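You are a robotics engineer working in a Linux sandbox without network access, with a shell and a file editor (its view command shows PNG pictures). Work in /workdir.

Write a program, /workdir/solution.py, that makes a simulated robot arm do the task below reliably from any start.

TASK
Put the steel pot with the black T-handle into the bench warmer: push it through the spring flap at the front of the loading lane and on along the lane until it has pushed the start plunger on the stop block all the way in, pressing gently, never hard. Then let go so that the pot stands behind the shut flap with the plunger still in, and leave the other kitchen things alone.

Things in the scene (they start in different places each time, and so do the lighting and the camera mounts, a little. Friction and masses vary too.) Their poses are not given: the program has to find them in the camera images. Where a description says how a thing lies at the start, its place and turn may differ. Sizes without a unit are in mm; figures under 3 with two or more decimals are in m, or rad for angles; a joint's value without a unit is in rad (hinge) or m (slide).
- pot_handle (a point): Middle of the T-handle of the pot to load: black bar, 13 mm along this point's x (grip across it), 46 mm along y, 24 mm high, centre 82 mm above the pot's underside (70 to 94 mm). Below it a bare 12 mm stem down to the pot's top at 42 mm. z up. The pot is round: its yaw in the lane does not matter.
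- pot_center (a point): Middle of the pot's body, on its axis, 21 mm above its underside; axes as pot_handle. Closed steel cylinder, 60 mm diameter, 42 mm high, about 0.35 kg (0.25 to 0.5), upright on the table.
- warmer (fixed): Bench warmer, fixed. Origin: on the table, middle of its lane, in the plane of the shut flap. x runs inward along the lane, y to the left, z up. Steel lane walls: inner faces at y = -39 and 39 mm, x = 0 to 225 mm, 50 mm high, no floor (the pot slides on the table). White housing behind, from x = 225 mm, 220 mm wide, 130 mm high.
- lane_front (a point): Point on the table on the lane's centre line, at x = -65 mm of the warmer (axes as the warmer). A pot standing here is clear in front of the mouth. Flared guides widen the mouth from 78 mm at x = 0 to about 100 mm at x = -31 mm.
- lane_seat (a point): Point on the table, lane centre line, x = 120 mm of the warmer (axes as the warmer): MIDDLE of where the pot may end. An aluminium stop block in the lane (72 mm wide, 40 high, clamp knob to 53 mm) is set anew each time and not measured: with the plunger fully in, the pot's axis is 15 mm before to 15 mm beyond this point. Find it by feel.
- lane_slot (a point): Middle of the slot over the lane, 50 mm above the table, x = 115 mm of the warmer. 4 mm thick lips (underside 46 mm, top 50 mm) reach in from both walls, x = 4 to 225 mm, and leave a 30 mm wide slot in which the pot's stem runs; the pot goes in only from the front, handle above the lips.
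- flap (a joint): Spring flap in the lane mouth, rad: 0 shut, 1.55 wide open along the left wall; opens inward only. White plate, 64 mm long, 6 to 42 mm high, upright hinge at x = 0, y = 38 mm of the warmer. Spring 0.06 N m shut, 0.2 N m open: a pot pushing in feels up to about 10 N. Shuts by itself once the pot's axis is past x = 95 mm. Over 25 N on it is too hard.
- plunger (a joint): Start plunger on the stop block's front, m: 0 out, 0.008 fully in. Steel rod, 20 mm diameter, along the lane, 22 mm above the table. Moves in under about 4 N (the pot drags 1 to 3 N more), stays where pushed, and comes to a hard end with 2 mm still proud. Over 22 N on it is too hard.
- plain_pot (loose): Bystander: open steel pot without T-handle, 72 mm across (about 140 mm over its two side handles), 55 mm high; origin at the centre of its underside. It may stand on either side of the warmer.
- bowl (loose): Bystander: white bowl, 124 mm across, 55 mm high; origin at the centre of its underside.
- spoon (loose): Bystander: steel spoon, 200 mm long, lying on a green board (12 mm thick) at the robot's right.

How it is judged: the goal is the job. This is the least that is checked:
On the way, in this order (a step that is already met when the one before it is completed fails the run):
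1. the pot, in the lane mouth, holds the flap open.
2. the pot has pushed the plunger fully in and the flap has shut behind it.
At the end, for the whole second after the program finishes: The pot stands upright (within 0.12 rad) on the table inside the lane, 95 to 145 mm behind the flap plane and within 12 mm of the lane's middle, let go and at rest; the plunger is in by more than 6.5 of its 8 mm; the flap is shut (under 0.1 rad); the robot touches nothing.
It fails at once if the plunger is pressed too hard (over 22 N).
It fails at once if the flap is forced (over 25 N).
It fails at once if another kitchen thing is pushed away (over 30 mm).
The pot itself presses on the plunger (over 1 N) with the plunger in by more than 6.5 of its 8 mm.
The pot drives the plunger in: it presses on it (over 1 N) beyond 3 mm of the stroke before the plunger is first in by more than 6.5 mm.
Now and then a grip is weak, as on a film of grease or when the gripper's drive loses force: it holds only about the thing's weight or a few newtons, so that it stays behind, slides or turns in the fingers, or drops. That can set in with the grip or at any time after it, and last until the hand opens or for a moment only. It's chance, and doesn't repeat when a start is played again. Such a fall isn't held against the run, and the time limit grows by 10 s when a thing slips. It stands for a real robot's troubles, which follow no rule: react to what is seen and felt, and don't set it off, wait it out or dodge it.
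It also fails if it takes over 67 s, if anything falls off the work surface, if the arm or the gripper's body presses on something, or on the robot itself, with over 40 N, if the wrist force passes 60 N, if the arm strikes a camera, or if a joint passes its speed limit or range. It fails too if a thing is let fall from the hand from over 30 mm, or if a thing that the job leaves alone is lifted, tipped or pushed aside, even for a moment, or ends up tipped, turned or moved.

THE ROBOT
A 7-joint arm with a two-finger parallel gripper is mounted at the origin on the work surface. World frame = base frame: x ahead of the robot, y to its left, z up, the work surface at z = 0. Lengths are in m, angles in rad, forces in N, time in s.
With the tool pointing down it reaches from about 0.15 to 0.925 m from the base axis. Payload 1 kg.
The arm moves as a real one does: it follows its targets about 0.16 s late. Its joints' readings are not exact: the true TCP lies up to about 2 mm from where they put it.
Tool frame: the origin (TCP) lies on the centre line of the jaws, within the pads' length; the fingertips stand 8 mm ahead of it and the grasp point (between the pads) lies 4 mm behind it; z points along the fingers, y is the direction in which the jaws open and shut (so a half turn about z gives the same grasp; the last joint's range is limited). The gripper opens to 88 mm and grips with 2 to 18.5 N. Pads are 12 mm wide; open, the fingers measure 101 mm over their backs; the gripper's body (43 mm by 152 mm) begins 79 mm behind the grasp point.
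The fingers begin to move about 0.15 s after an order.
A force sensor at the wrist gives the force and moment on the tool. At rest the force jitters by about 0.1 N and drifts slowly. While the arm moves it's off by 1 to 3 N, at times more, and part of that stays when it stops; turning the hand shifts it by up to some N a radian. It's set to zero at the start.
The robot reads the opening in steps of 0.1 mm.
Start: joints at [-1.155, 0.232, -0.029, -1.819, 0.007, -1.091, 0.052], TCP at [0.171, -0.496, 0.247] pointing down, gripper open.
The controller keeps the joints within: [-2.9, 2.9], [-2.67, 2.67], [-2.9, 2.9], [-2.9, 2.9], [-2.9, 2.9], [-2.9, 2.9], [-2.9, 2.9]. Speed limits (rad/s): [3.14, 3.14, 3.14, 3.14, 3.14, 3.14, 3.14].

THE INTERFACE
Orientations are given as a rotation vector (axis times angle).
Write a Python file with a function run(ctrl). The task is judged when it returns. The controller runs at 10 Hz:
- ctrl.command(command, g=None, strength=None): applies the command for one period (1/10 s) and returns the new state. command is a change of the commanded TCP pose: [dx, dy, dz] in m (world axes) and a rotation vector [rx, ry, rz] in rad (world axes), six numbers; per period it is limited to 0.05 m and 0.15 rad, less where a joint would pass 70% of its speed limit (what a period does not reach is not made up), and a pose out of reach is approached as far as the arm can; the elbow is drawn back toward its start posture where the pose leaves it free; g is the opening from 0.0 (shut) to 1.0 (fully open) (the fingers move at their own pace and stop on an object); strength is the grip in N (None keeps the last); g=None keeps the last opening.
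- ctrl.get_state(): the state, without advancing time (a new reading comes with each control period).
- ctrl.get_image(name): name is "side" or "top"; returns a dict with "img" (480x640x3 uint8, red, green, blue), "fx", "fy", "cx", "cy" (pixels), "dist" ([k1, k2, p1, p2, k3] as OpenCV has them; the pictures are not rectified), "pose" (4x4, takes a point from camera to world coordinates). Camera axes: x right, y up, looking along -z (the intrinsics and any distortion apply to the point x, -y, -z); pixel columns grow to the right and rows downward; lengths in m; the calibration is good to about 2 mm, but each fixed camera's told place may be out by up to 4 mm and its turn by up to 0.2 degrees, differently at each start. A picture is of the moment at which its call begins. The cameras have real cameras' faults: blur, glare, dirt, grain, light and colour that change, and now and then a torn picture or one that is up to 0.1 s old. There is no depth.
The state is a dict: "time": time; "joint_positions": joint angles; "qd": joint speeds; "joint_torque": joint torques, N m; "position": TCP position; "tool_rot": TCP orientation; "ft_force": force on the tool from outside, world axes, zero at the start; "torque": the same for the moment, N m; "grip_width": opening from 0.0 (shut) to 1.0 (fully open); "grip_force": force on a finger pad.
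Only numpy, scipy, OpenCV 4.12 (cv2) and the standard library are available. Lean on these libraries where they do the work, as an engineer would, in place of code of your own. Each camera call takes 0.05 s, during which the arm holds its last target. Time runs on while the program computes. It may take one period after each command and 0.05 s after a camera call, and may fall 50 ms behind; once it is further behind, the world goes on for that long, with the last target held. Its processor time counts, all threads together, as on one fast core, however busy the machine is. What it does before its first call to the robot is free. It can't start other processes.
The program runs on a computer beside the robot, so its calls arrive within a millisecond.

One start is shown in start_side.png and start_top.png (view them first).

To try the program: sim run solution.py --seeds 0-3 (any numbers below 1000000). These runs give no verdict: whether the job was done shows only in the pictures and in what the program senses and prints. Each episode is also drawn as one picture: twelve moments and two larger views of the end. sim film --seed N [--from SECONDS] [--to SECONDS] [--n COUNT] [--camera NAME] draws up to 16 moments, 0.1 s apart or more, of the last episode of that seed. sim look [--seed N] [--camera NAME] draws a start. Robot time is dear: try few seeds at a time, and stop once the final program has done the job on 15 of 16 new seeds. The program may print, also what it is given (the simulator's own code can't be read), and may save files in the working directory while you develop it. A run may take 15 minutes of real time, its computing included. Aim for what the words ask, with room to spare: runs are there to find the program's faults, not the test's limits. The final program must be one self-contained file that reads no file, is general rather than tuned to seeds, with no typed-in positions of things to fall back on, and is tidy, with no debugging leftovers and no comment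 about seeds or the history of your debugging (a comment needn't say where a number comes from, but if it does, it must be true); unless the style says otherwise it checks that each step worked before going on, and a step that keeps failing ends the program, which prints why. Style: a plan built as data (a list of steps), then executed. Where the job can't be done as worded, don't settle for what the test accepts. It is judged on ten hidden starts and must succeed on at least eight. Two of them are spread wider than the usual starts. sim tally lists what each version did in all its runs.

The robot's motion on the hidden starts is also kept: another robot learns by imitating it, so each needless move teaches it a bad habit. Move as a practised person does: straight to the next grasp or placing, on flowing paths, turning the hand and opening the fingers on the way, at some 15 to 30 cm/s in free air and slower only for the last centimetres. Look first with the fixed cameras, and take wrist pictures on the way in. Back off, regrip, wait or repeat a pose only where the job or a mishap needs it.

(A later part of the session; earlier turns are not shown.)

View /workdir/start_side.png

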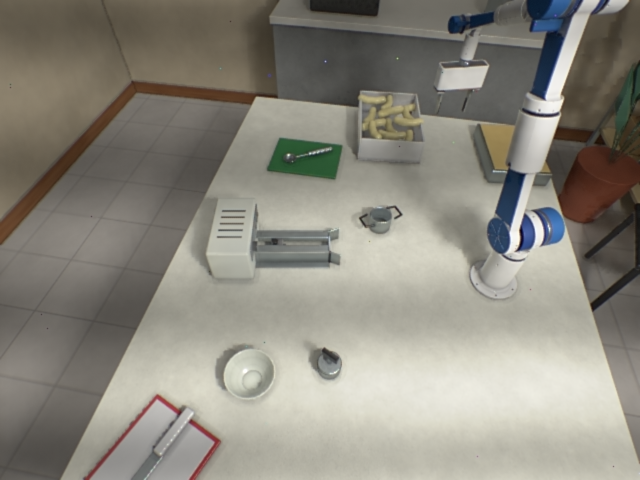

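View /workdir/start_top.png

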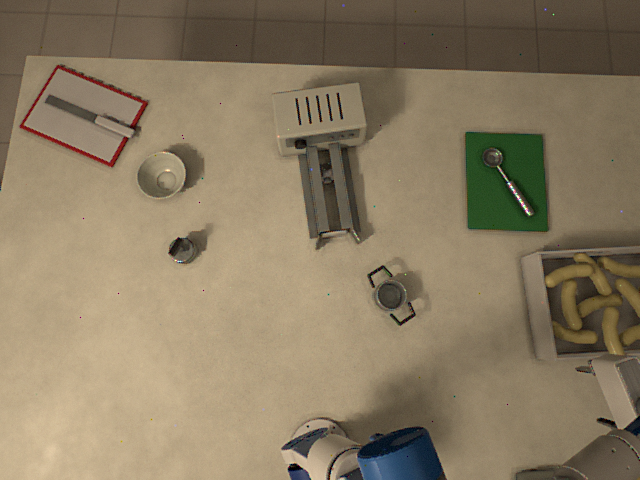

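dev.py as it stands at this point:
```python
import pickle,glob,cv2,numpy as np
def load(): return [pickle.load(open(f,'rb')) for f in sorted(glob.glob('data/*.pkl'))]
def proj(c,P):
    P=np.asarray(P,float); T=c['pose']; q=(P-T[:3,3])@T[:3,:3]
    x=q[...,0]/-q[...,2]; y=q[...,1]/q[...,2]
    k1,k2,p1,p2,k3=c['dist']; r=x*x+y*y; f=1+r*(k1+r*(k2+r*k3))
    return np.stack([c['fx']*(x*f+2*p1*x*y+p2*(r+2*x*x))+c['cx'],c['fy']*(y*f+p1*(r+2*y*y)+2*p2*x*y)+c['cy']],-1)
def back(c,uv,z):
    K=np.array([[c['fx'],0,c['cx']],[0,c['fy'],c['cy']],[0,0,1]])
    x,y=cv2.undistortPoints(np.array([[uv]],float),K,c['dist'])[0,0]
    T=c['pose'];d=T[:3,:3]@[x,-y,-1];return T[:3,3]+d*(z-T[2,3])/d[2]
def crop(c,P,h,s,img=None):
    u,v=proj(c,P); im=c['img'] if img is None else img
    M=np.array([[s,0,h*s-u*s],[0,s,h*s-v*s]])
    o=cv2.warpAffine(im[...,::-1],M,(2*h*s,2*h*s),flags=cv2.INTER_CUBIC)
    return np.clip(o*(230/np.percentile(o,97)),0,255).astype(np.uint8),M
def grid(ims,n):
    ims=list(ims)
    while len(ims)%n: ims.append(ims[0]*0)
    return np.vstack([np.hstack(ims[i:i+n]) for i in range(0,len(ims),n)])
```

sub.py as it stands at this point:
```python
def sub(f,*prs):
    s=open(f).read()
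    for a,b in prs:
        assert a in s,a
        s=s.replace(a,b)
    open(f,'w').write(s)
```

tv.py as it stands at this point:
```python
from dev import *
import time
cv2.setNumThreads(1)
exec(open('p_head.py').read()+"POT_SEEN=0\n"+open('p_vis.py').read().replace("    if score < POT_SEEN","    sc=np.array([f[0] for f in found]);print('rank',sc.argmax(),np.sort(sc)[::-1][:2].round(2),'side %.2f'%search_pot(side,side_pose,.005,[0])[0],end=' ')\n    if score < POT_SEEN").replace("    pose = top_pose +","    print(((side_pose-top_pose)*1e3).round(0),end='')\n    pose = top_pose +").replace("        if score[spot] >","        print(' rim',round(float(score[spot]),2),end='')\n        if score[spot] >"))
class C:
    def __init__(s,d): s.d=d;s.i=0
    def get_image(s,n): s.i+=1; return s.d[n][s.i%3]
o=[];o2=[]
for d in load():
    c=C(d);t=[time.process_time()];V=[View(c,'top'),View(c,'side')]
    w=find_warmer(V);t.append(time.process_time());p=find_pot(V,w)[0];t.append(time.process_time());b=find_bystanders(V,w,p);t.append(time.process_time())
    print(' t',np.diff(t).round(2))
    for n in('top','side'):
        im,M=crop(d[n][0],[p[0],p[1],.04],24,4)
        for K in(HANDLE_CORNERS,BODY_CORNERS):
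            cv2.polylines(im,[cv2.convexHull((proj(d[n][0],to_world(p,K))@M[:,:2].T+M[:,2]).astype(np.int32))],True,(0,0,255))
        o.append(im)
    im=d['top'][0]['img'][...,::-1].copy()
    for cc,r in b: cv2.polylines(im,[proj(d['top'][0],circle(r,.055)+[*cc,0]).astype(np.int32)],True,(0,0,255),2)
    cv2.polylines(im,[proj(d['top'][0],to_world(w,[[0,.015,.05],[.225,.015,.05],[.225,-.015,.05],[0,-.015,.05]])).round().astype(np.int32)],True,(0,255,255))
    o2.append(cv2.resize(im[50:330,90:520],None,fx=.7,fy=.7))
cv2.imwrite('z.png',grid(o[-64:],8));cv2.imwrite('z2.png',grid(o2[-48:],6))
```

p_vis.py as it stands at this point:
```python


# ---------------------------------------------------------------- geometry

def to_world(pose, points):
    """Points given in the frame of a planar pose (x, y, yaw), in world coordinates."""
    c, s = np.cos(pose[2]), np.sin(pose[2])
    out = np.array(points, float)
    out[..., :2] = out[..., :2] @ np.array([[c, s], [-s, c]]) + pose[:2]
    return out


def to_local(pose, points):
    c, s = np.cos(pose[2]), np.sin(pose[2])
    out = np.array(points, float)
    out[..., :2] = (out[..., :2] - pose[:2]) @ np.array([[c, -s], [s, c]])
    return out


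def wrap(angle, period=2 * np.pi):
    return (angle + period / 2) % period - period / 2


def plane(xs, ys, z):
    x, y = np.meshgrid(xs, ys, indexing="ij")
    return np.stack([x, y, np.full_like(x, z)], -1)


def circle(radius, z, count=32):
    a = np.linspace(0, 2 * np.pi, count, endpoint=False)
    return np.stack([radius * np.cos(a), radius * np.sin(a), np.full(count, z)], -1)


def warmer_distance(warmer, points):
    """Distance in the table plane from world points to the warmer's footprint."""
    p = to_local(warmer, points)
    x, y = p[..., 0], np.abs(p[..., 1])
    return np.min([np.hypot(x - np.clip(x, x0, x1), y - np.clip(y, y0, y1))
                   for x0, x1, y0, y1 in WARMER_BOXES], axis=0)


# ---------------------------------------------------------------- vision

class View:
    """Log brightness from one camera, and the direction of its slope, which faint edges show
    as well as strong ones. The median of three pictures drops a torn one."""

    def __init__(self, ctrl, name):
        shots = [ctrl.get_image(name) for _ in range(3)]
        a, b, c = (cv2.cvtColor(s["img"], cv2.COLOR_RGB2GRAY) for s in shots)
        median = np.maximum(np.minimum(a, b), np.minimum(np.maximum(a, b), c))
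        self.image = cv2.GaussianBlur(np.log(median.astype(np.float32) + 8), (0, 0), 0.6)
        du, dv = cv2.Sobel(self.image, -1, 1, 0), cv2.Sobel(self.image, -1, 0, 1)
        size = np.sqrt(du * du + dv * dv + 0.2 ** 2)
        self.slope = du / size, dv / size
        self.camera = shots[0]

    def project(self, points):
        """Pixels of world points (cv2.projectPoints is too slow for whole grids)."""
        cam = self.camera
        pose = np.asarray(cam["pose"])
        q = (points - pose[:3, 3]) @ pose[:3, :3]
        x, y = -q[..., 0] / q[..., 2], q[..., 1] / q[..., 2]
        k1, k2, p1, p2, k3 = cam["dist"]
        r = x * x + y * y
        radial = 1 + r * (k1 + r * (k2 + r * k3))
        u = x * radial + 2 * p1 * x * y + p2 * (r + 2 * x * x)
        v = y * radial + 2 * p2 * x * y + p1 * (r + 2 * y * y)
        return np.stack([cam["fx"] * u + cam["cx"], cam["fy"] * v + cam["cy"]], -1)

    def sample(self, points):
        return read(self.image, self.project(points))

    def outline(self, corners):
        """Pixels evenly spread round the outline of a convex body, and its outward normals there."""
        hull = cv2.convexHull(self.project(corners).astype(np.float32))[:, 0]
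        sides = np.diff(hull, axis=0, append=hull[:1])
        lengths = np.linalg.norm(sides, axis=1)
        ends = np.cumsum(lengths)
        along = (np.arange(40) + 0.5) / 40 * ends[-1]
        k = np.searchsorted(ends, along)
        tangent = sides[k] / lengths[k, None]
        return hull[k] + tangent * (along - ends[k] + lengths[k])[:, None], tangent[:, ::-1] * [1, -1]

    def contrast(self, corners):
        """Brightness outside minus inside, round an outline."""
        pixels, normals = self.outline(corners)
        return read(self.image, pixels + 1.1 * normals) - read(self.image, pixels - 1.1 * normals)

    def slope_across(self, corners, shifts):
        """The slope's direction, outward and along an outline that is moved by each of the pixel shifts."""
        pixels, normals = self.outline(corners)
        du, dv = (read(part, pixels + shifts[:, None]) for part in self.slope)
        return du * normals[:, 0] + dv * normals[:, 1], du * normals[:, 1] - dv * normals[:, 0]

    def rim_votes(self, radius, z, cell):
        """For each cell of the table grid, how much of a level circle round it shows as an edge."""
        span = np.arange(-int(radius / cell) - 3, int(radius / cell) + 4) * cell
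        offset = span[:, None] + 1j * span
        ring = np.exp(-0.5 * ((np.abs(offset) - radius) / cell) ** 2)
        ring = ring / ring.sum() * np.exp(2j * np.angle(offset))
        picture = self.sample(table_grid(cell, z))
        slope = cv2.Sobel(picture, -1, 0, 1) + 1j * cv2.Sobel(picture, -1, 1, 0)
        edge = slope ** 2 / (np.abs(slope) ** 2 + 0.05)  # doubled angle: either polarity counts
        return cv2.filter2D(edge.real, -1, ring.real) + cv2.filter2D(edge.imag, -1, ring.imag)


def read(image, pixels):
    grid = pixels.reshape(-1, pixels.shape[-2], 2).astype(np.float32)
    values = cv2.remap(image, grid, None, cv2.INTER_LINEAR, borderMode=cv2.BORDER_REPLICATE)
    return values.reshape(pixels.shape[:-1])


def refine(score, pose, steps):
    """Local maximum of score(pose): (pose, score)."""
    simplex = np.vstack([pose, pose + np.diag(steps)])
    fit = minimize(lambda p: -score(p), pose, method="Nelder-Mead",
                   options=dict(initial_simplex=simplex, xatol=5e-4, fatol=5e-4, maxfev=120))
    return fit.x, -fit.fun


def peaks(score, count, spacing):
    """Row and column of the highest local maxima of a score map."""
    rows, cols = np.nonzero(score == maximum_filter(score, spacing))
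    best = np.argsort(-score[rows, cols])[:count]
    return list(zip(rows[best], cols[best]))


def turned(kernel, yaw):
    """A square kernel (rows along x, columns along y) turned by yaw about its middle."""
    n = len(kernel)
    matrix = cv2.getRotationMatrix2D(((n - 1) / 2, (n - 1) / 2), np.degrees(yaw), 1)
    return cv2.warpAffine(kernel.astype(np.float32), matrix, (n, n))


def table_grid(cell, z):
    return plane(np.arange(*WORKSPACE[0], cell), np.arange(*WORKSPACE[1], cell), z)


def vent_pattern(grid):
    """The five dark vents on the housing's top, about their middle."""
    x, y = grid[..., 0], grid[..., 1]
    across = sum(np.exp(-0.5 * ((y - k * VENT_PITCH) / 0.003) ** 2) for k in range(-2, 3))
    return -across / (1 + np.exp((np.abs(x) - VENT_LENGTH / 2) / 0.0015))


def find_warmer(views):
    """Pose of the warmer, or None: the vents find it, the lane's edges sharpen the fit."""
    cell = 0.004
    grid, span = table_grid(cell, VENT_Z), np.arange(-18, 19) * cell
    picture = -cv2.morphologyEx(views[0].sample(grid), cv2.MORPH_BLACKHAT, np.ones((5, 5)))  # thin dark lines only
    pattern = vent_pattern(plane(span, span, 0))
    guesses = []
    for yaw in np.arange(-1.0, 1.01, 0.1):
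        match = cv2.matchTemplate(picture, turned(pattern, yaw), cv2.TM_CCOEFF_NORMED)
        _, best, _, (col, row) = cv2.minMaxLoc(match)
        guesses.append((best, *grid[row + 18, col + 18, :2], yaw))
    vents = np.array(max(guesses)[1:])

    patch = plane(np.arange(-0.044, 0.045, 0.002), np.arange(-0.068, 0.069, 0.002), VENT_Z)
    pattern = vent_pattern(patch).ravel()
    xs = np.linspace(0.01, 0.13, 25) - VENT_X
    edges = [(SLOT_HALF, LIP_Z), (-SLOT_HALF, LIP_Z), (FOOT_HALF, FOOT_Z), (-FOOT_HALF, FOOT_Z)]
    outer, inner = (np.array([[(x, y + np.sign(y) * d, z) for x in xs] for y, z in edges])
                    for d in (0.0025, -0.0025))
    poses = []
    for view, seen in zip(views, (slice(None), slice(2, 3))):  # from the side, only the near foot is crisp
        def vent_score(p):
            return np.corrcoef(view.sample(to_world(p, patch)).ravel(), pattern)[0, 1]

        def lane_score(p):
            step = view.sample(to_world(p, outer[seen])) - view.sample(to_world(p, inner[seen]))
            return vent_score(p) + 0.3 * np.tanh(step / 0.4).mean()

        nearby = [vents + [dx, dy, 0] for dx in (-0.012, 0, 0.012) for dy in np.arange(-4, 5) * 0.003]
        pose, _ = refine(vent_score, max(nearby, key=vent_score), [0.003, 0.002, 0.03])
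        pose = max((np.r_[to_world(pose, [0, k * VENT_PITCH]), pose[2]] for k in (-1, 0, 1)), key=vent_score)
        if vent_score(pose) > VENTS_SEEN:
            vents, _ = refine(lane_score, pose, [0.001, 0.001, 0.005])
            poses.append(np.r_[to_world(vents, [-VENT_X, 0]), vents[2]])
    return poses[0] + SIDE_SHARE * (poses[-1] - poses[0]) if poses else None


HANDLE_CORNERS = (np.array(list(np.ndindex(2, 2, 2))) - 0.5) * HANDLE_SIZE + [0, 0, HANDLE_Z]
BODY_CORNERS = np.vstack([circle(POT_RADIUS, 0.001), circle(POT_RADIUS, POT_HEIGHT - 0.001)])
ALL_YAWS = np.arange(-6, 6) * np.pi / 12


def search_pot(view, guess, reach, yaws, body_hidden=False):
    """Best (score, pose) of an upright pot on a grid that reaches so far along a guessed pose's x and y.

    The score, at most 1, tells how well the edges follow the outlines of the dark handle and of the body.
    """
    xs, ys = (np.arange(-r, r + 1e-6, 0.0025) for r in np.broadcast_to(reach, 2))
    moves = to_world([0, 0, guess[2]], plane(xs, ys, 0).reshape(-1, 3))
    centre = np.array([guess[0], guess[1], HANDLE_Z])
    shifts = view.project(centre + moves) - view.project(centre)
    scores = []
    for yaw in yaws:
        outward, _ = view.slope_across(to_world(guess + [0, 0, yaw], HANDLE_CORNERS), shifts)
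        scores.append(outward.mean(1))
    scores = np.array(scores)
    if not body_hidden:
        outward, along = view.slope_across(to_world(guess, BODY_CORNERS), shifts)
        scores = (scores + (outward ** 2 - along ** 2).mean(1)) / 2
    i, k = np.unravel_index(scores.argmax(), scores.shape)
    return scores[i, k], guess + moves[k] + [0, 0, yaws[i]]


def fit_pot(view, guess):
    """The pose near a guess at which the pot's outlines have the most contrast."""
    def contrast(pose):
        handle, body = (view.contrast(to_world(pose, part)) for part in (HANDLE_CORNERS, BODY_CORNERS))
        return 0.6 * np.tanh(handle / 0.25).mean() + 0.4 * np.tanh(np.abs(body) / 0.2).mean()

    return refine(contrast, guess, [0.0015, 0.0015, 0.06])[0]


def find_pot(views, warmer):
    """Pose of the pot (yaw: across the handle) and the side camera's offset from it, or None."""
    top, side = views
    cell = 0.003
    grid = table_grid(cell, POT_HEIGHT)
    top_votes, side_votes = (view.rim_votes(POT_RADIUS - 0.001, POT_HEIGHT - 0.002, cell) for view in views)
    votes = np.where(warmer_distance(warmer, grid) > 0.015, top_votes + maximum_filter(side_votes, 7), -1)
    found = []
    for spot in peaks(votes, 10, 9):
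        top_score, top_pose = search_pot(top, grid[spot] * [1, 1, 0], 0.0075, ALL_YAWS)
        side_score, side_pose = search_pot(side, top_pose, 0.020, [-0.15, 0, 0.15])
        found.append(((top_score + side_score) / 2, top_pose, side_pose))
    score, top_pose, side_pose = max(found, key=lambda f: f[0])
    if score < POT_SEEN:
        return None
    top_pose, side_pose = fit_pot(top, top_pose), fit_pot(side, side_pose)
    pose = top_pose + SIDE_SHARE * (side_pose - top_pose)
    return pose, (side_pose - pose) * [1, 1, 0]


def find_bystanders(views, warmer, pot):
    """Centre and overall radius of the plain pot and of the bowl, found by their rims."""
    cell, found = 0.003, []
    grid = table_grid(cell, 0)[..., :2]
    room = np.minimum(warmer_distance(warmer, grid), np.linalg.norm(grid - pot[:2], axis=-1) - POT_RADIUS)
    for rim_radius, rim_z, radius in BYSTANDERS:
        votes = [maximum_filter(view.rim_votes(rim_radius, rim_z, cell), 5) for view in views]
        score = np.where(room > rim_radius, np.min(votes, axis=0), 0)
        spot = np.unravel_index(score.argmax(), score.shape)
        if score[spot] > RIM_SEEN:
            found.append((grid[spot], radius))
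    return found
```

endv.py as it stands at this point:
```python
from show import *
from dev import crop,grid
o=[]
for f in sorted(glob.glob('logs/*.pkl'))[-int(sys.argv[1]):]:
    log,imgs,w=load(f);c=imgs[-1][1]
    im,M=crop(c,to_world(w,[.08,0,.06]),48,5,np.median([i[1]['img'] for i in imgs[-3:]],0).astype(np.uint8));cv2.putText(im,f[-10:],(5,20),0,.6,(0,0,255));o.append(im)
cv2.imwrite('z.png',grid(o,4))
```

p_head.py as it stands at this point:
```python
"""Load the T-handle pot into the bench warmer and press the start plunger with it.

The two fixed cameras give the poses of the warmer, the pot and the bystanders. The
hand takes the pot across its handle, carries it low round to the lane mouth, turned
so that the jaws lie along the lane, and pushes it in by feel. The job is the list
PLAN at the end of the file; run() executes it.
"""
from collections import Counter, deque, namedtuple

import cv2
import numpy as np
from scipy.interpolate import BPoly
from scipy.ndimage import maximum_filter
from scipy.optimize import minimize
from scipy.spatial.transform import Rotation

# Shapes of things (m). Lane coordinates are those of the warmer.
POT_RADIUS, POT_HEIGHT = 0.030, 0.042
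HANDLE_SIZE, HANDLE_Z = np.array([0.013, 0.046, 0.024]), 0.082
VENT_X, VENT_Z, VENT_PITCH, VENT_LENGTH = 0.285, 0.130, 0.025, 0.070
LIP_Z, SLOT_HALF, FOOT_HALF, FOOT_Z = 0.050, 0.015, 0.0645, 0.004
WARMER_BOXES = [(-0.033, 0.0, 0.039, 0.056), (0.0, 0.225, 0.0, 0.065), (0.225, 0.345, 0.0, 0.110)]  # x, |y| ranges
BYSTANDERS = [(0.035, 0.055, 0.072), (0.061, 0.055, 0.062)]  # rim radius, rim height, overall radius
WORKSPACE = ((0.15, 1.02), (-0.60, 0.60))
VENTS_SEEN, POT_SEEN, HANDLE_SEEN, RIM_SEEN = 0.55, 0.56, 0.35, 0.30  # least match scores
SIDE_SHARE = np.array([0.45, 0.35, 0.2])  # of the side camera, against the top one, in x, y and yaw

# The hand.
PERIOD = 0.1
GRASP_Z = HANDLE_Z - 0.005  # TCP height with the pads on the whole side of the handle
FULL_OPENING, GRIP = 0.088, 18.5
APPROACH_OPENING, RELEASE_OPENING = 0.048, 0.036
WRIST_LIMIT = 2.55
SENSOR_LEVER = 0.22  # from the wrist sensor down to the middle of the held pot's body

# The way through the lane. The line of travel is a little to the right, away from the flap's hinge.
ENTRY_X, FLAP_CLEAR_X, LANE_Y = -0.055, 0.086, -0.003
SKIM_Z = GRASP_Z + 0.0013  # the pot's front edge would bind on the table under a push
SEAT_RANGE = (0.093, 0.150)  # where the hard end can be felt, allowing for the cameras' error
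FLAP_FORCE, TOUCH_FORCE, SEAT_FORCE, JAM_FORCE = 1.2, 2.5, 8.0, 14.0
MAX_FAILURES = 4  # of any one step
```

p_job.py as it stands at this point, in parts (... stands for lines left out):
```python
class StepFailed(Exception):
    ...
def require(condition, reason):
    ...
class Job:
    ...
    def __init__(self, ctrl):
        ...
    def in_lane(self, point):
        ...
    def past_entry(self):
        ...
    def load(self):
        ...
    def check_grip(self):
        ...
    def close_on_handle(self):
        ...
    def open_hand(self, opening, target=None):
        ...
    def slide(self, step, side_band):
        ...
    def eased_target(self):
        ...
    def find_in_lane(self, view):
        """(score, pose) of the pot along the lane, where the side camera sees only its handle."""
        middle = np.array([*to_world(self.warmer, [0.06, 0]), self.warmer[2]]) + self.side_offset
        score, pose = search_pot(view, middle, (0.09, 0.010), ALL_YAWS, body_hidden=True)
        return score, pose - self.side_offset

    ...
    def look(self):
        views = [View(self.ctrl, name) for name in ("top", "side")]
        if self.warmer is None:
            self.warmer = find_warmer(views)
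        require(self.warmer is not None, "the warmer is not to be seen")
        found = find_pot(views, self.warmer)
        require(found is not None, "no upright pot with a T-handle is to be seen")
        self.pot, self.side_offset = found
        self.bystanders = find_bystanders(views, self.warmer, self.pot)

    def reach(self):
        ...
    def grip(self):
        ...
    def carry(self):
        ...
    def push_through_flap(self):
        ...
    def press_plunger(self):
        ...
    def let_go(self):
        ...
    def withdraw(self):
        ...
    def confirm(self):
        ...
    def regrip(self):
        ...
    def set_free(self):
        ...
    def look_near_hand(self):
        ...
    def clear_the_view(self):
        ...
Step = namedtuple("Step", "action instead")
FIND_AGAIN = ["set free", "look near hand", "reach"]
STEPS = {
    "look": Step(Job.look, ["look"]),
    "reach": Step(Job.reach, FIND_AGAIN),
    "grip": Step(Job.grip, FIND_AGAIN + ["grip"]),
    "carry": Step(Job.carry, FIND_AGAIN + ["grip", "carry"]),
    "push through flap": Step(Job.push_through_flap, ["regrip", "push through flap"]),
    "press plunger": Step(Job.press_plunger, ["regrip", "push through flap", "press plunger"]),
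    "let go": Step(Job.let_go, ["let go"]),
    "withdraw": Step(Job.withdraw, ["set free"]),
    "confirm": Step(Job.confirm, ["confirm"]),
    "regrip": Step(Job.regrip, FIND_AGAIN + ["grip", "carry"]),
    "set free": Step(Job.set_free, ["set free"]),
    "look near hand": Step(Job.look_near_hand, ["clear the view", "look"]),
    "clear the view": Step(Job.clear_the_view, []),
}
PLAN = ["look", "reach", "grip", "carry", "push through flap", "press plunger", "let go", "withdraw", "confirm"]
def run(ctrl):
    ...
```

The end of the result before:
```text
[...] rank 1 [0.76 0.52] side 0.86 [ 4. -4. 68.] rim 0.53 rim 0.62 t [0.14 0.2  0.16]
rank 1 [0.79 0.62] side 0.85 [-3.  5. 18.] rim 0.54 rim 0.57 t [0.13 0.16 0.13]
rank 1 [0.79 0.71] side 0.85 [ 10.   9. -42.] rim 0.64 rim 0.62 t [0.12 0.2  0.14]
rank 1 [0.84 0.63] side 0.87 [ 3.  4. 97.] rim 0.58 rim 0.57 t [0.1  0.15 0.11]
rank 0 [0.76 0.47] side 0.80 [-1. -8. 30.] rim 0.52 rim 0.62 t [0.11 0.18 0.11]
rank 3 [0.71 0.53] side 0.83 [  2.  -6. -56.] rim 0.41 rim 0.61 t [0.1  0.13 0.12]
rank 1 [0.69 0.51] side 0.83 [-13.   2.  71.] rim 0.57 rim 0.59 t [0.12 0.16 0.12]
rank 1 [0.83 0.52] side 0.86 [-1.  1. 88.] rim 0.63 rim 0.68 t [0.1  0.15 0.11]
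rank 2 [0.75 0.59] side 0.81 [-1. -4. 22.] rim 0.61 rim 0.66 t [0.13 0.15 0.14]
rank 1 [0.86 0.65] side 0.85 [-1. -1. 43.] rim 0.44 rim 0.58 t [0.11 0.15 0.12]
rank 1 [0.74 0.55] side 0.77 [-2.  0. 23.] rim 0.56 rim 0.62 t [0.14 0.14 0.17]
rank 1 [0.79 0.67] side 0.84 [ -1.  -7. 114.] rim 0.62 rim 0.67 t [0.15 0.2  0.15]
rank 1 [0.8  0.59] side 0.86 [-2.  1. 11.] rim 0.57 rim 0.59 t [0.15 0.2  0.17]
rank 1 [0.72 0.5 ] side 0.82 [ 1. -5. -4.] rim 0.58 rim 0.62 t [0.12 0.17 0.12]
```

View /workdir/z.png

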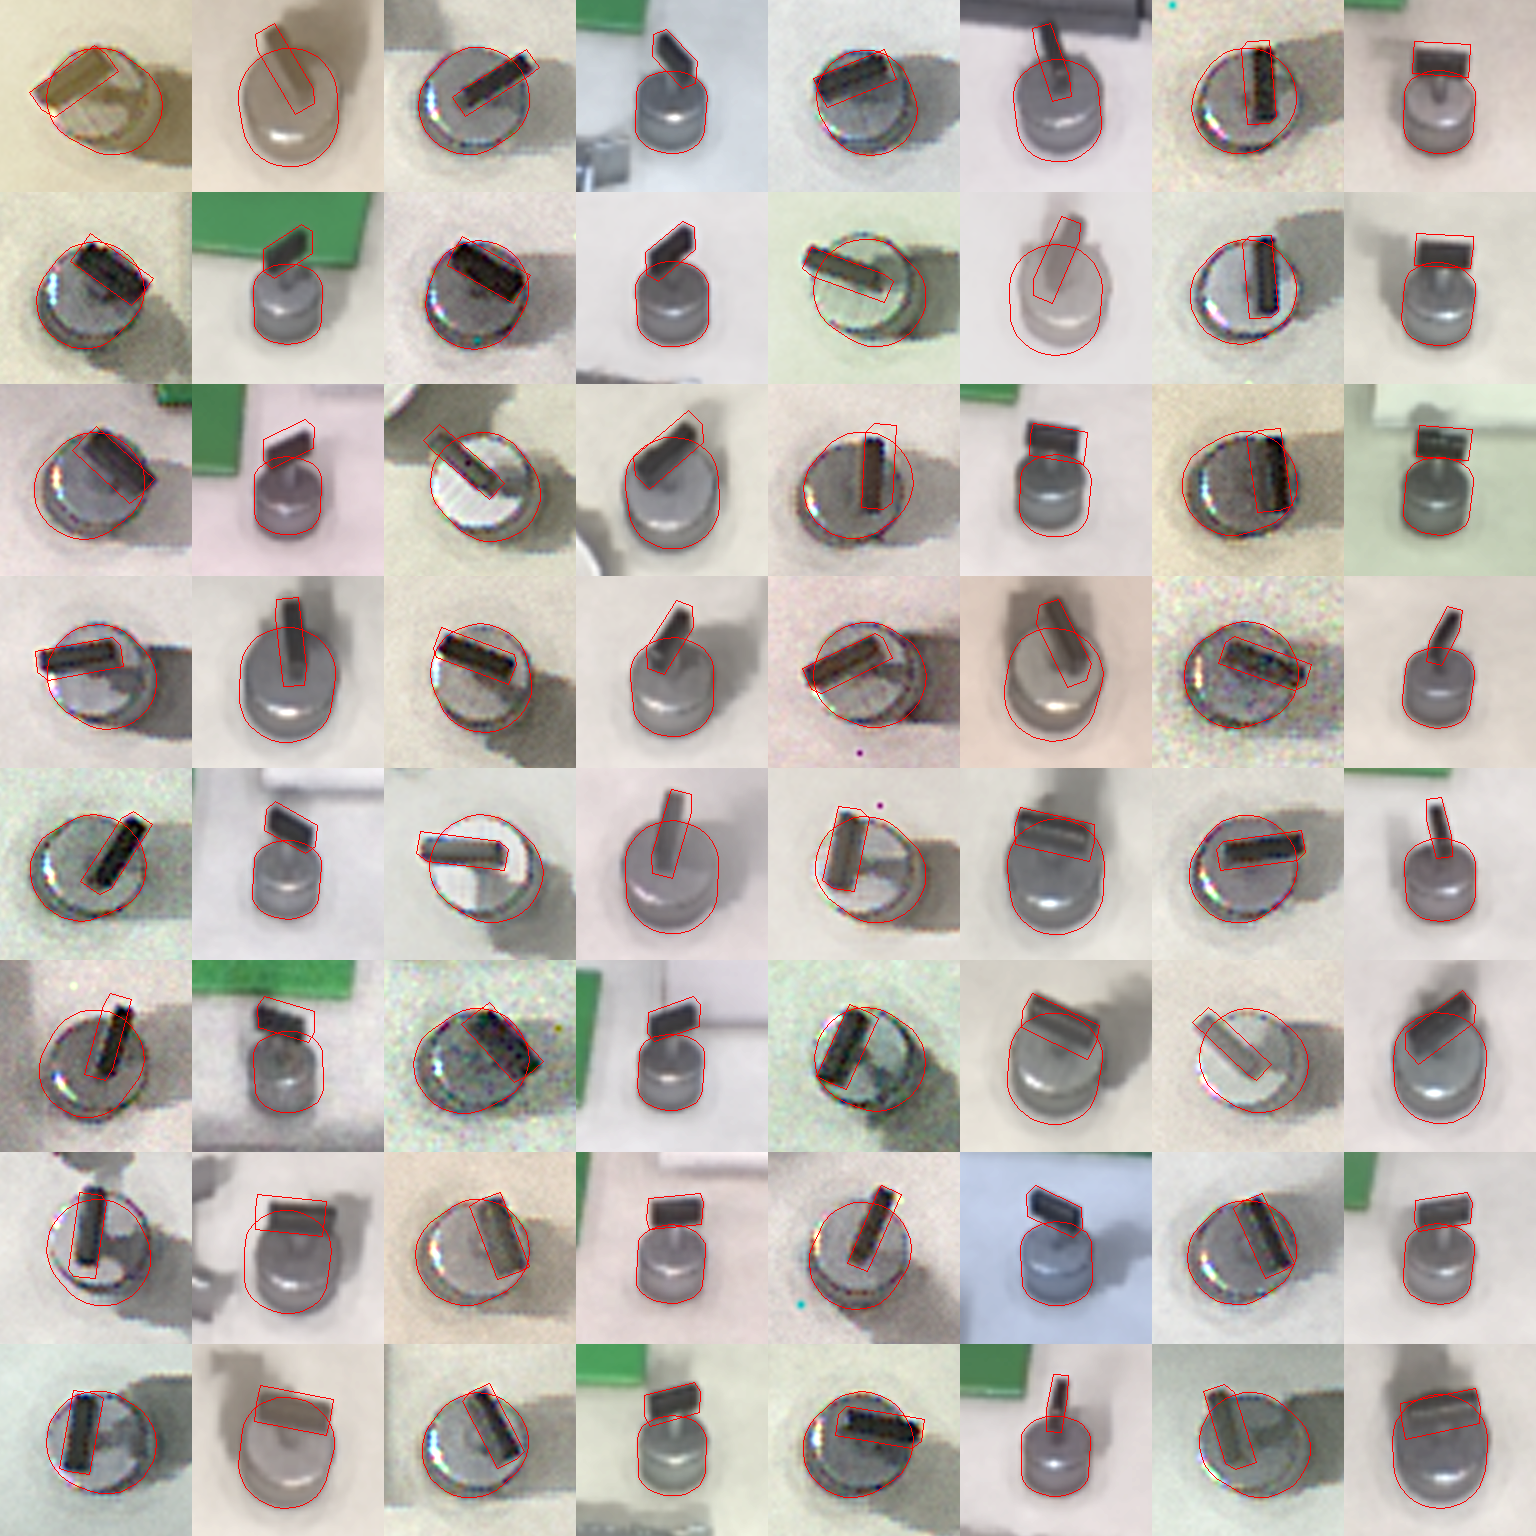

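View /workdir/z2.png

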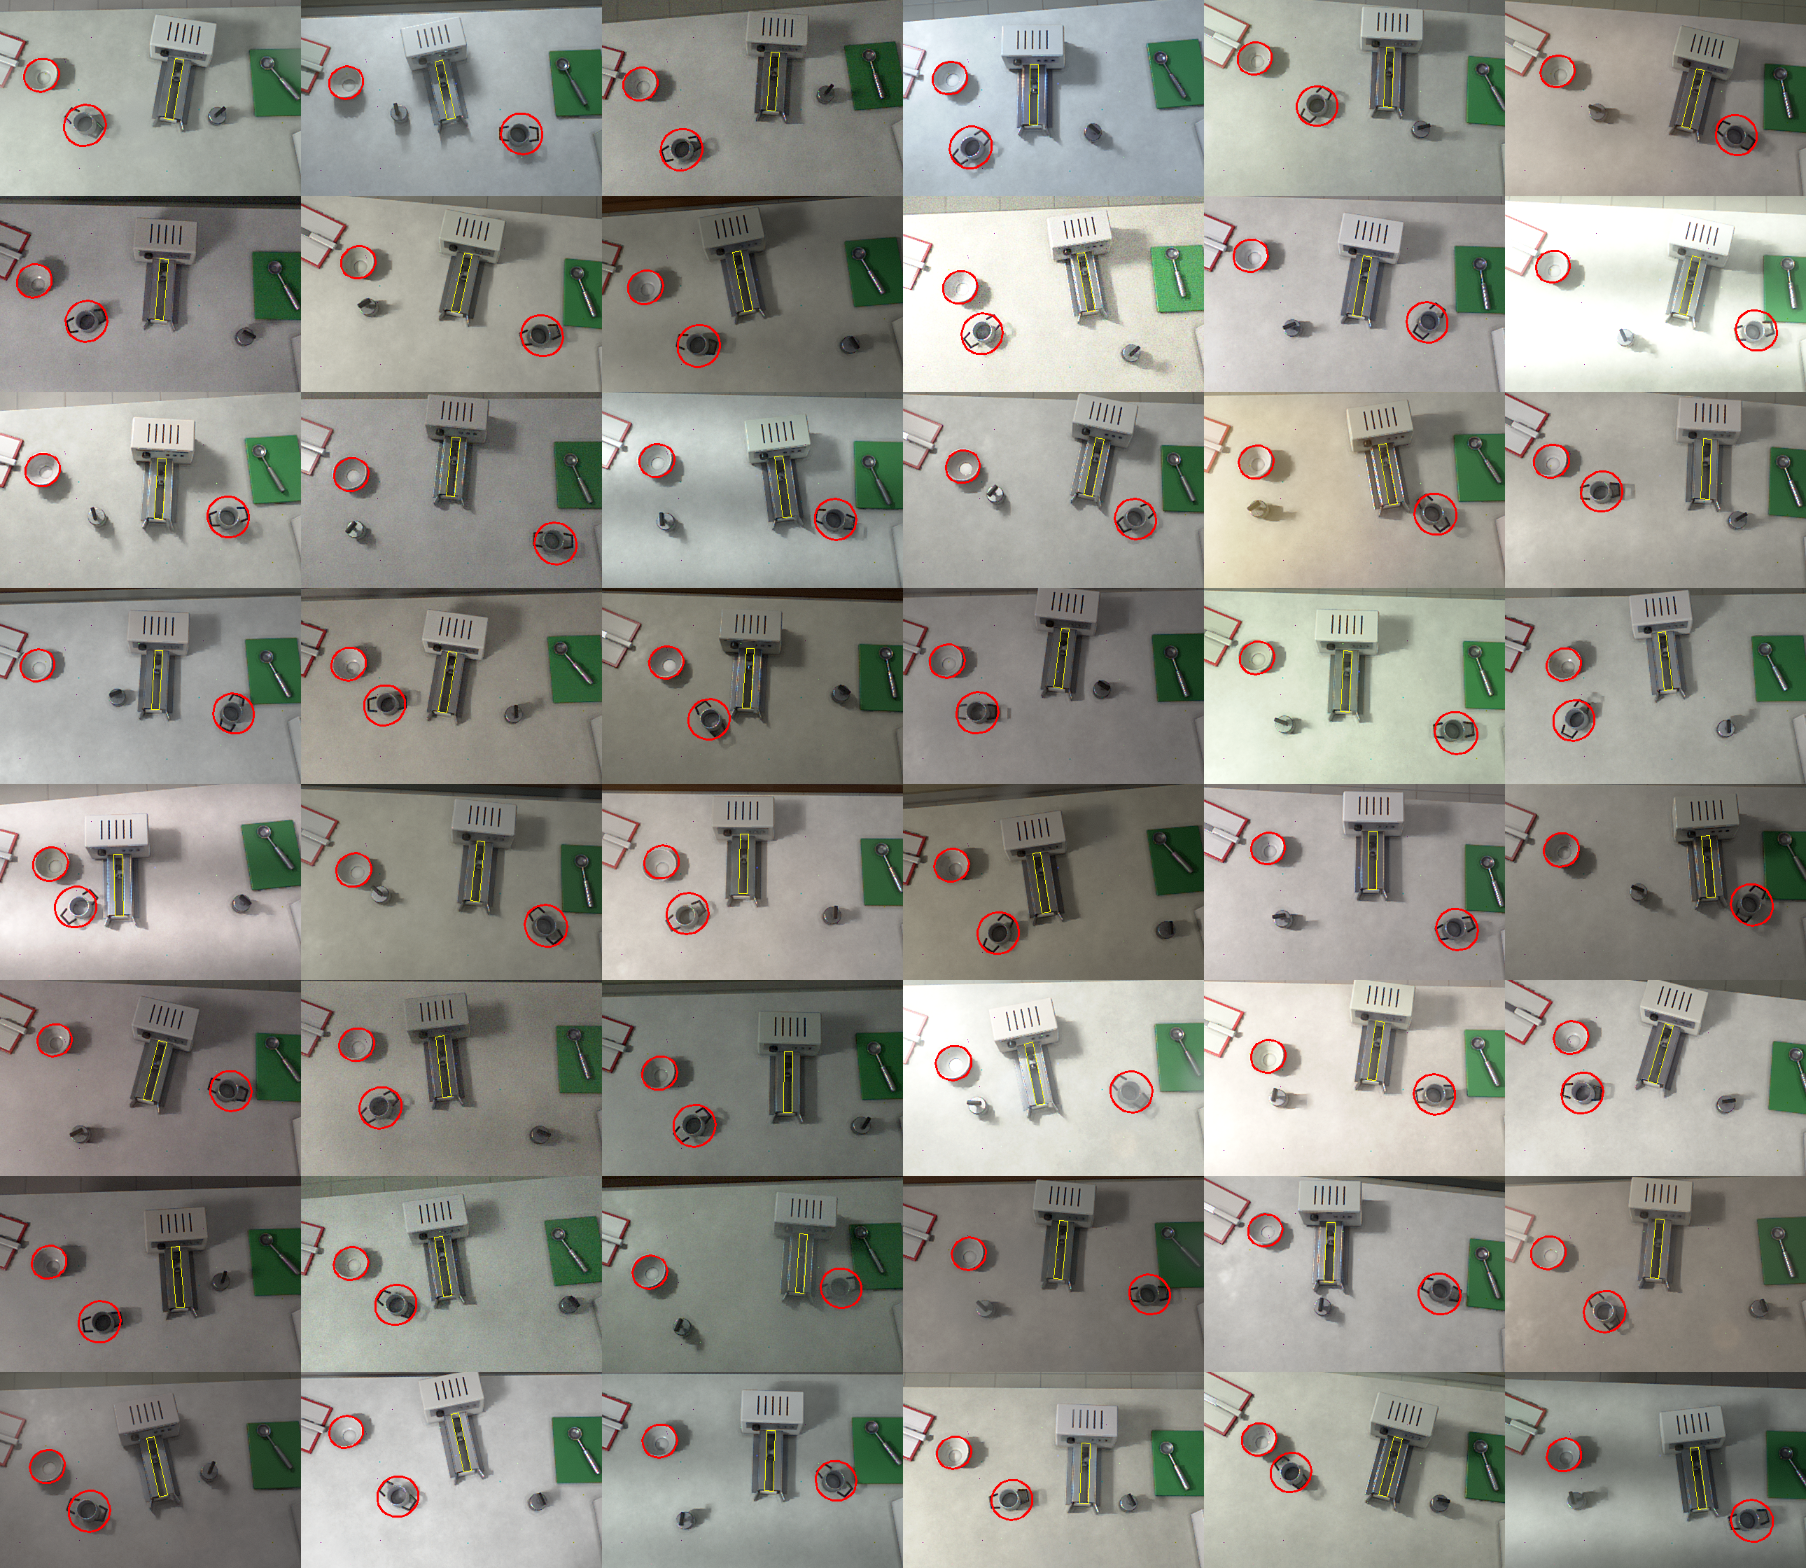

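```bash
cd /workdir; cat > tv2.py <<'E'
from dev import *
exec(open('p_head.py').read()+"POT_SEEN=0\n"+open('p_vis.py').read().replace("    if score < POT_SEEN","    global FO;FO=found\n    if score < POT_SEEN"))
class C:
    def __init__(s,d): s.d=d;s.i=0
    def get_image(s,n): s.i+=1; return s.d[n][s.i%3]
for i,d in enumerate(load()):
    c=C(d);V=[View(c,'top'),View(c,'side')];w=find_warmer(V);p=find_pot(V,w)[0];b=find_bystanders(V,w,p)
    r=max([f for f in FO if np.linalg.norm(f[1][:2]-p[:2])>.03],key=lambda f:f[0])
    print(i,'%.2f %.2f'%(max(f[0] for f in FO),r[0]),'plain' if np.linalg.norm(r[1][:2]-b[0][0])<.05 else r[1][:2].round(2),to_local(w,p[:2]).round(2) if i==40 else '',end=' | ')
print()
for f in sorted(glob.glob('logs/*.pkl'))[1:]:
    log,imgs=pickle.load(open(f,'rb'))
    class C2:
        it=iter(imgs)
        def get_image(s,n): return next(s.it)[1]
    c=C2();V=[View(c,'top'),View(c,'side')];w=find_warmer(V);p,off=find_pot(V,w);rest=[View(c,'x') for _ in range(len(imgs)//3-2)]
    mid=np.r_[to_world(w,[.06,0]),w[2]]+off
    s,q=search_pot(rest[-1],mid,(.09,.01),ALL_YAWS,True);s0,_=search_pot(V[1],mid,(.09,.01),ALL_YAWS,True)
    print('lane %.2f (empty %.2f)'%(s,s0),to_local(w,(q-off)[:2]).round(3),to_local(w,log[-1][2]['position'][:2]).round(3),end=' ')
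    if len(rest)>1:
        s,q=search_pot(rest[0],np.r_[to_world(w,[-.07,.1 if to_local(w,p)[1]>0 else 0]),0],.12,ALL_YAWS);print('near %.2f'%s,to_local(w,(q-off)[:2]).round(3),end='')
    print()
E
python3 tv2.py
```

```text
0 0.81 0.54 plain  | 1 0.72 0.63 plain  | 2 0.80 0.59 plain  | 3 0.77 0.62 plain  | 4 0.79 0.56 plain  | 5 0.65 0.58 plain  | 6 0.82 0.65 plain  | 7 0.76 0.53 plain  | 8 0.83 0.66 plain  | 9 0.78 0.58 plain  | 10 0.69 0.55 plain  | 11 0.71 0.48 plain  | 12 0.70 0.58 plain  | 13 0.69 0.51 plain  | 14 0.70 0.51 plain  | 15 0.67 0.52 plain  | 16 0.70 0.54 plain  | 17 0.79 0.58 plain  | 18 0.83 0.52 plain  | 19 0.81 0.63 plain  | 20 0.79 0.60 plain  | 21 0.86 0.60 plain  | 22 0.73 0.51 plain  | 23 0.79 0.68 plain  | 24 0.85 0.55 plain  | 25 0.69 0.51 plain  | 26 0.75 0.58 plain  | 27 0.83 0.69 plain  | 28 0.76 0.49 plain  | 29 0.71 0.45 plain  | 30 0.72 0.52 plain  | 31 0.81 0.53 plain  | 32 0.80 0.63 plain  | 33 0.69 0.45 plain  | 34 0.76 0.52 plain  | 35 0.79 0.62 plain  | 36 0.79 0.71 plain  | 37 0.84 0.63 plain  | 38 0.76 0.47 plain  | 39 0.71 0.48 plain  | 40 0.69 0.51 plain [-0.09  0.02] | 41 0.83 0.52 plain  | 42 0.75 0.59 plain  | 43 0.86 0.65 plain  | 44 0.74 0.55 plain  | 45 0.79 0.67 plain  | 46 0.80 0.59 plain  | 47 0.72 0.50 plain  | 
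lane 0.80 (empty 0.65) [ 0.108 -0.003] [ 0.103 -0.005] 
lane 0.79 (empty 0.65) [0.123 0.005] [ 0.114 -0.004] 
lane 0.73 (empty 0.74) [-0.015  0.005] [ 0.113 -0.005] 
lane 0.84 (empty 0.61) [ 0.125 -0.005] [ 0.122 -0.003] 
lane 0.83 (empty 0.64) [ 0.108 -0.005] [ 0.105 -0.004] 
lane 0.82 (empty 0.63) [ 0.115 -0.005] [ 0.111 -0.004] 
lane 0.91 (empty 0.50) [ 0.13  -0.007] [ 0.129 -0.004] 
lane 0.80 (empty 0.66) [ 0.135 -0.005] [ 0.133 -0.004] 
lane 0.82 (empty 0.72) [0.128 0.005] [ 0.121 -0.003] 
lane 0.75 (empty 0.70) [ 0.123 -0.002] [ 0.119 -0.003] 
lane 0.81 (empty 0.65) [0.123 0.005] [ 0.115 -0.004] 
lane 0.80 (empty 0.65) [0.123 0.005] [ 0.115 -0.004] 
lane 0.81 (empty 0.65) [0.123 0.005] [ 0.115 -0.004] 
lane 0.76 (empty 0.65) [0.123 0.005] [ 0.115 -0.003] 
lane 0.83 (empty 0.66) [ 0.11  -0.005] [ 0.108 -0.005] near 0.81 [-0.111  0.121]
lane 0.89 (empty 0.64) [ 0.115 -0.005] [ 0.112 -0.004] near 0.71 [-0.063  0.106]
lane 0.86 (empty 0.66) [ 0.108 -0.005] [ 0.104 -0.005] near 0.75 [-0.095  0.077]
lane 0.84 (empty 0.72) [ 0.125 -0.008] [ 0.122 -0.005] near 0.79 [-0.08   0.072]
lane 0.81 (empty 0.53) [ 0.12  -0.005] [ 0.123 -0.004] near 0.77 [-0.096  0.159]
lane 0.88 (empty 0.63) [ 0.13  -0.008] [ 0.129 -0.003] 
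lane 0.89 (empty 0.63) [ 0.13  -0.008] [ 0.127 -0.007] near 0.66 [-0.037 -0.007]
```

```bash
cd /workdir; python3 - <<'E'
from sub import sub
sub('p_vis.py',('''def contrast(self, corners):
        """Brightness outside minus inside, round an outline."""
        pixels, normals = self.outline(corners)
''','''def contrast(self, corners, shifts=np.zeros((1, 2))):
        """Brightness outside minus inside, round an outline that is moved by each of the pixel shifts."""
        pixels, normals = self.outline(corners)
        pixels = pixels + shifts[:, None]
'''),
('''    scores = []
    for yaw in yaws:
        outward, _ = view.slope_across(to_world(guess + [0, 0, yaw], HANDLE_CORNERS), shifts)
        scores.append(outward.mean(1))
    scores = np.array(scores)
    if not body_hidden:
''','''    handles = [to_world(guess + [0, 0, yaw], HANDLE_CORNERS) for yaw in yaws]
    scores = np.array([view.slope_across(handle, shifts)[0].mean(1) for handle in handles])
    if body_hidden:  # then the handle must stand out all round
        scores *= [np.tanh(view.contrast(handle, shifts) / 0.1).mean(1) for handle in handles]
    else:
'''),
("def find_pot(views, warmer):",'''def bystander_votes(views):
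    """For the plain pot and the bowl, maps of how well both cameras show its rim round each table cell."""
    return [np.min([maximum_filter(view.rim_votes(radius, z), 5) for view in views], axis=0)
            for radius, z, _ in BYSTANDERS]


def find_pot(views, warmer, plain_votes):'''),
('''    cell = 0.003
    grid = table_grid(cell, POT_HEIGHT)''','''    grid = table_grid(RIM_CELL, 0)'''),("POT_HEIGHT - 0.002, cell)","POT_HEIGHT - 0.002)"),("grid[spot] * [1, 1, 0]","grid[spot]"),
("    found = []\n    for spot in peaks(votes, 10, 9):","    like_plain_pot = maximum_filter(plain_votes, 5)\n    found = []\n    for spot in peaks(votes, 14, 9):"),
("((top_score + side_score) / 2, top","((top_score + side_score - like_plain_pot[spot]) / 2, top"),
("def rim_votes(self, radius, z, cell):","def rim_votes(self, radius, z):"),
("        span = np.arange(-int(radius / cell) - 3, int(radius / cell) + 4) * cell\n","        reach = int(radius / RIM_CELL) + 3\n        span = np.arange(-reach, reach + 1) * RIM_CELL\n"),
("- radius) / cell)","- radius) / RIM_CELL)"),("table_grid(cell, z))\n        slope","table_grid(RIM_CELL, z))\n        slope"))
s=open('p_vis.py').read();s=s[:s.index('def find_bystanders')]+'''def find_bystanders(votes, warmer, pot):
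    """Centre and overall radius of the plain pot and of the bowl."""
    grid, found = table_grid(RIM_CELL, 0)[..., :2], []
    room = np.minimum(warmer_distance(warmer, grid), np.linalg.norm(grid - pot[:2], axis=-1) - POT_RADIUS)
    for vote, (rim_radius, _, radius) in zip(votes, BYSTANDERS):
        score = np.where(room > rim_radius, vote, 0)
        spot = np.unravel_index(score.argmax(), score.shape)
        if score[spot] > RIM_SEEN:
            found.append((grid[spot], radius))
    return found
''';open('p_vis.py','w').write(s)
sub('p_head.py',("VENTS_SEEN, POT","RIM_CELL = 0.003\nVENTS_SEEN, POT"))
sub('p_job.py',("        found = find_pot(views, self.warmer)","        rims = bystander_votes(views)\n        found = find_pot(views, self.warmer, rims[0])"),("find_bystanders(views,","find_bystanders(rims,"),
("[0.06, 0]), self","[0.08, 0]), self"),("(0.09, 0.010)","(0.07, 0.010)"))
sub('tv2.py',("find_pot(V,w)","find_pot(V,w,(R:=bystander_votes(V))[0])"),("find_bystanders(V,","find_bystanders(R,"),("[.06,0]","[.08,0]"),("(.09,.01)","(.07,.01)"))
E
python3 tv2.py
```

```text
0 0.69 0.36 [ 0.45 -0.54]  | 1 0.57 0.32 plain  | 2 0.68 0.38 [ 0.45 -0.55]  | 3 0.64 0.34 plain  | 4 0.67 0.33 [ 0.45 -0.55]  | 5 0.46 0.36 [ 0.24 -0.55]  | 6 0.71 0.40 [0.54 0.2 ]  | 7 0.52 0.39 [ 0.44 -0.55]  | 8 0.69 0.39 plain  | 9 0.65 0.31 [ 0.39 -0.6 ]  | 10 0.51 0.33 [ 0.43 -0.55]  | 11 0.56 0.36 [ 0.44 -0.6 ]  | 12 0.52 0.40 [0.47 0.03]  | 13 0.46 0.29 plain  | 14 0.49 0.42 [ 0.25 -0.55]  | 15 0.49 0.29 [0.66 0.43]  | 16 0.48 0.36 [ 0.45 -0.59]  | 17 0.67 0.31 [ 0.45 -0.54]  | 18 0.59 0.34 [ 0.56 -0.47]  | 19 0.62 0.37 [ 0.44 -0.6 ]  | 20 0.72 0.34 [ 0.25 -0.57]  | 21 0.72 0.36 plain  | 22 0.55 0.44 [0.45 0.26]  | 23 0.64 0.36 [ 0.45 -0.58]  | 24 0.70 0.32 plain  | 25 0.52 0.33 [ 0.44 -0.54]  | 26 0.56 0.30 [0.51 0.23]  | 27 0.65 0.36 plain  | 28 0.54 0.34 [ 0.39 -0.6 ]  | 29 0.55 0.34 [ 0.45 -0.55]  | 30 0.51 0.34 [ 0.39 -0.59]  | 31 0.62 0.38 [ 0.45 -0.55]  | 32 0.67 0.34 [ 0.44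 -0.59]  | 33 0.52 0.37 [ 0.43 -0.54]  | 34 0.55 0.32 [ 0.53 -0.28]  | 35 0.64 0.35 plain  | 36 0.64 0.39 plain  | 37 0.72 0.34 plain  | 38 0.50 0.34 [ 0.4 -0.6]  | 39 0.56 0.33 [ 0.44 -0.6 ]  | 40 0.47 0.25 [ 0.56 -0.3 ] [-0.09  0.02] | 41 0.72 0.23 [0.49 0.26]  | 42 0.62 0.33 [ 0.45 -0.6 ]  | 43 0.68 0.43 plain  | 44 0.52 0.34 [ 0.44 -0.57]  | 45 0.64 0.36 plain  | 46 0.65 0.37 [ 0.39 -0.6 ]  | 47 0.53 0.31 [ 0.44 -0.55]  | 
lane 0.73 (empty 0.44) [ 0.11  -0.003] [ 0.103 -0.005] 
lane 0.68 (empty 0.45) [0.123 0.003] [ 0.114 -0.004] 
lane 0.52 (empty 0.31) [0.115 0.002] [ 0.113 -0.005] 
lane 0.76 (empty 0.34) [ 0.125 -0.002] [ 0.122 -0.003] 
lane 0.76 (empty 0.56) [ 0.108 -0.005] [ 0.105 -0.004] 
lane 0.73 (empty 0.40) [ 0.115 -0.005] [ 0.111 -0.004] 
lane 0.90 (empty 0.27) [ 0.13  -0.008] [ 0.129 -0.004] 
lane 0.73 (empty 0.35) [ 0.135 -0.005] [ 0.133 -0.004] 
lane 0.76 (empty 0.32) [0.128 0.005] [ 0.121 -0.003] 
lane 0.63 (empty 0.51) [0.12 0.01] [ 0.119 -0.003] 
lane 0.71 (empty 0.45) [0.123 0.005] [ 0.115 -0.004] 
lane 0.70 (empty 0.45) [0.123 0.005] [ 0.115 -0.004] 
lane 0.71 (empty 0.45) [0.123 0.005] [ 0.115 -0.004] 
lane 0.66 (empty 0.45) [0.123 0.008] [ 0.115 -0.003] 
lane 0.77 (empty 0.43) [ 0.11  -0.005] [ 0.108 -0.005] near 0.81 [-0.111  0.121]
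lane 0.87 (empty 0.57) [ 0.115 -0.005] [ 0.112 -0.004] near 0.71 [-0.063  0.106]
lane 0.82 (empty 0.42) [ 0.108 -0.005] [ 0.104 -0.005] near 0.75 [-0.095  0.077]
lane 0.80 (empty 0.47) [ 0.125 -0.008] [ 0.122 -0.005] near 0.79 [-0.08   0.072]
lane 0.76 (empty 0.32) [ 0.12  -0.005] [ 0.123 -0.004] near 0.77 [-0.096  0.159]
lane 0.86 (empty 0.33) [ 0.13  -0.007] [ 0.129 -0.003] 
lane 0.88 (empty 0.33) [ 0.13  -0.007] [ 0.127 -0.007] near 0.66 [-0.037 -0.007]
```

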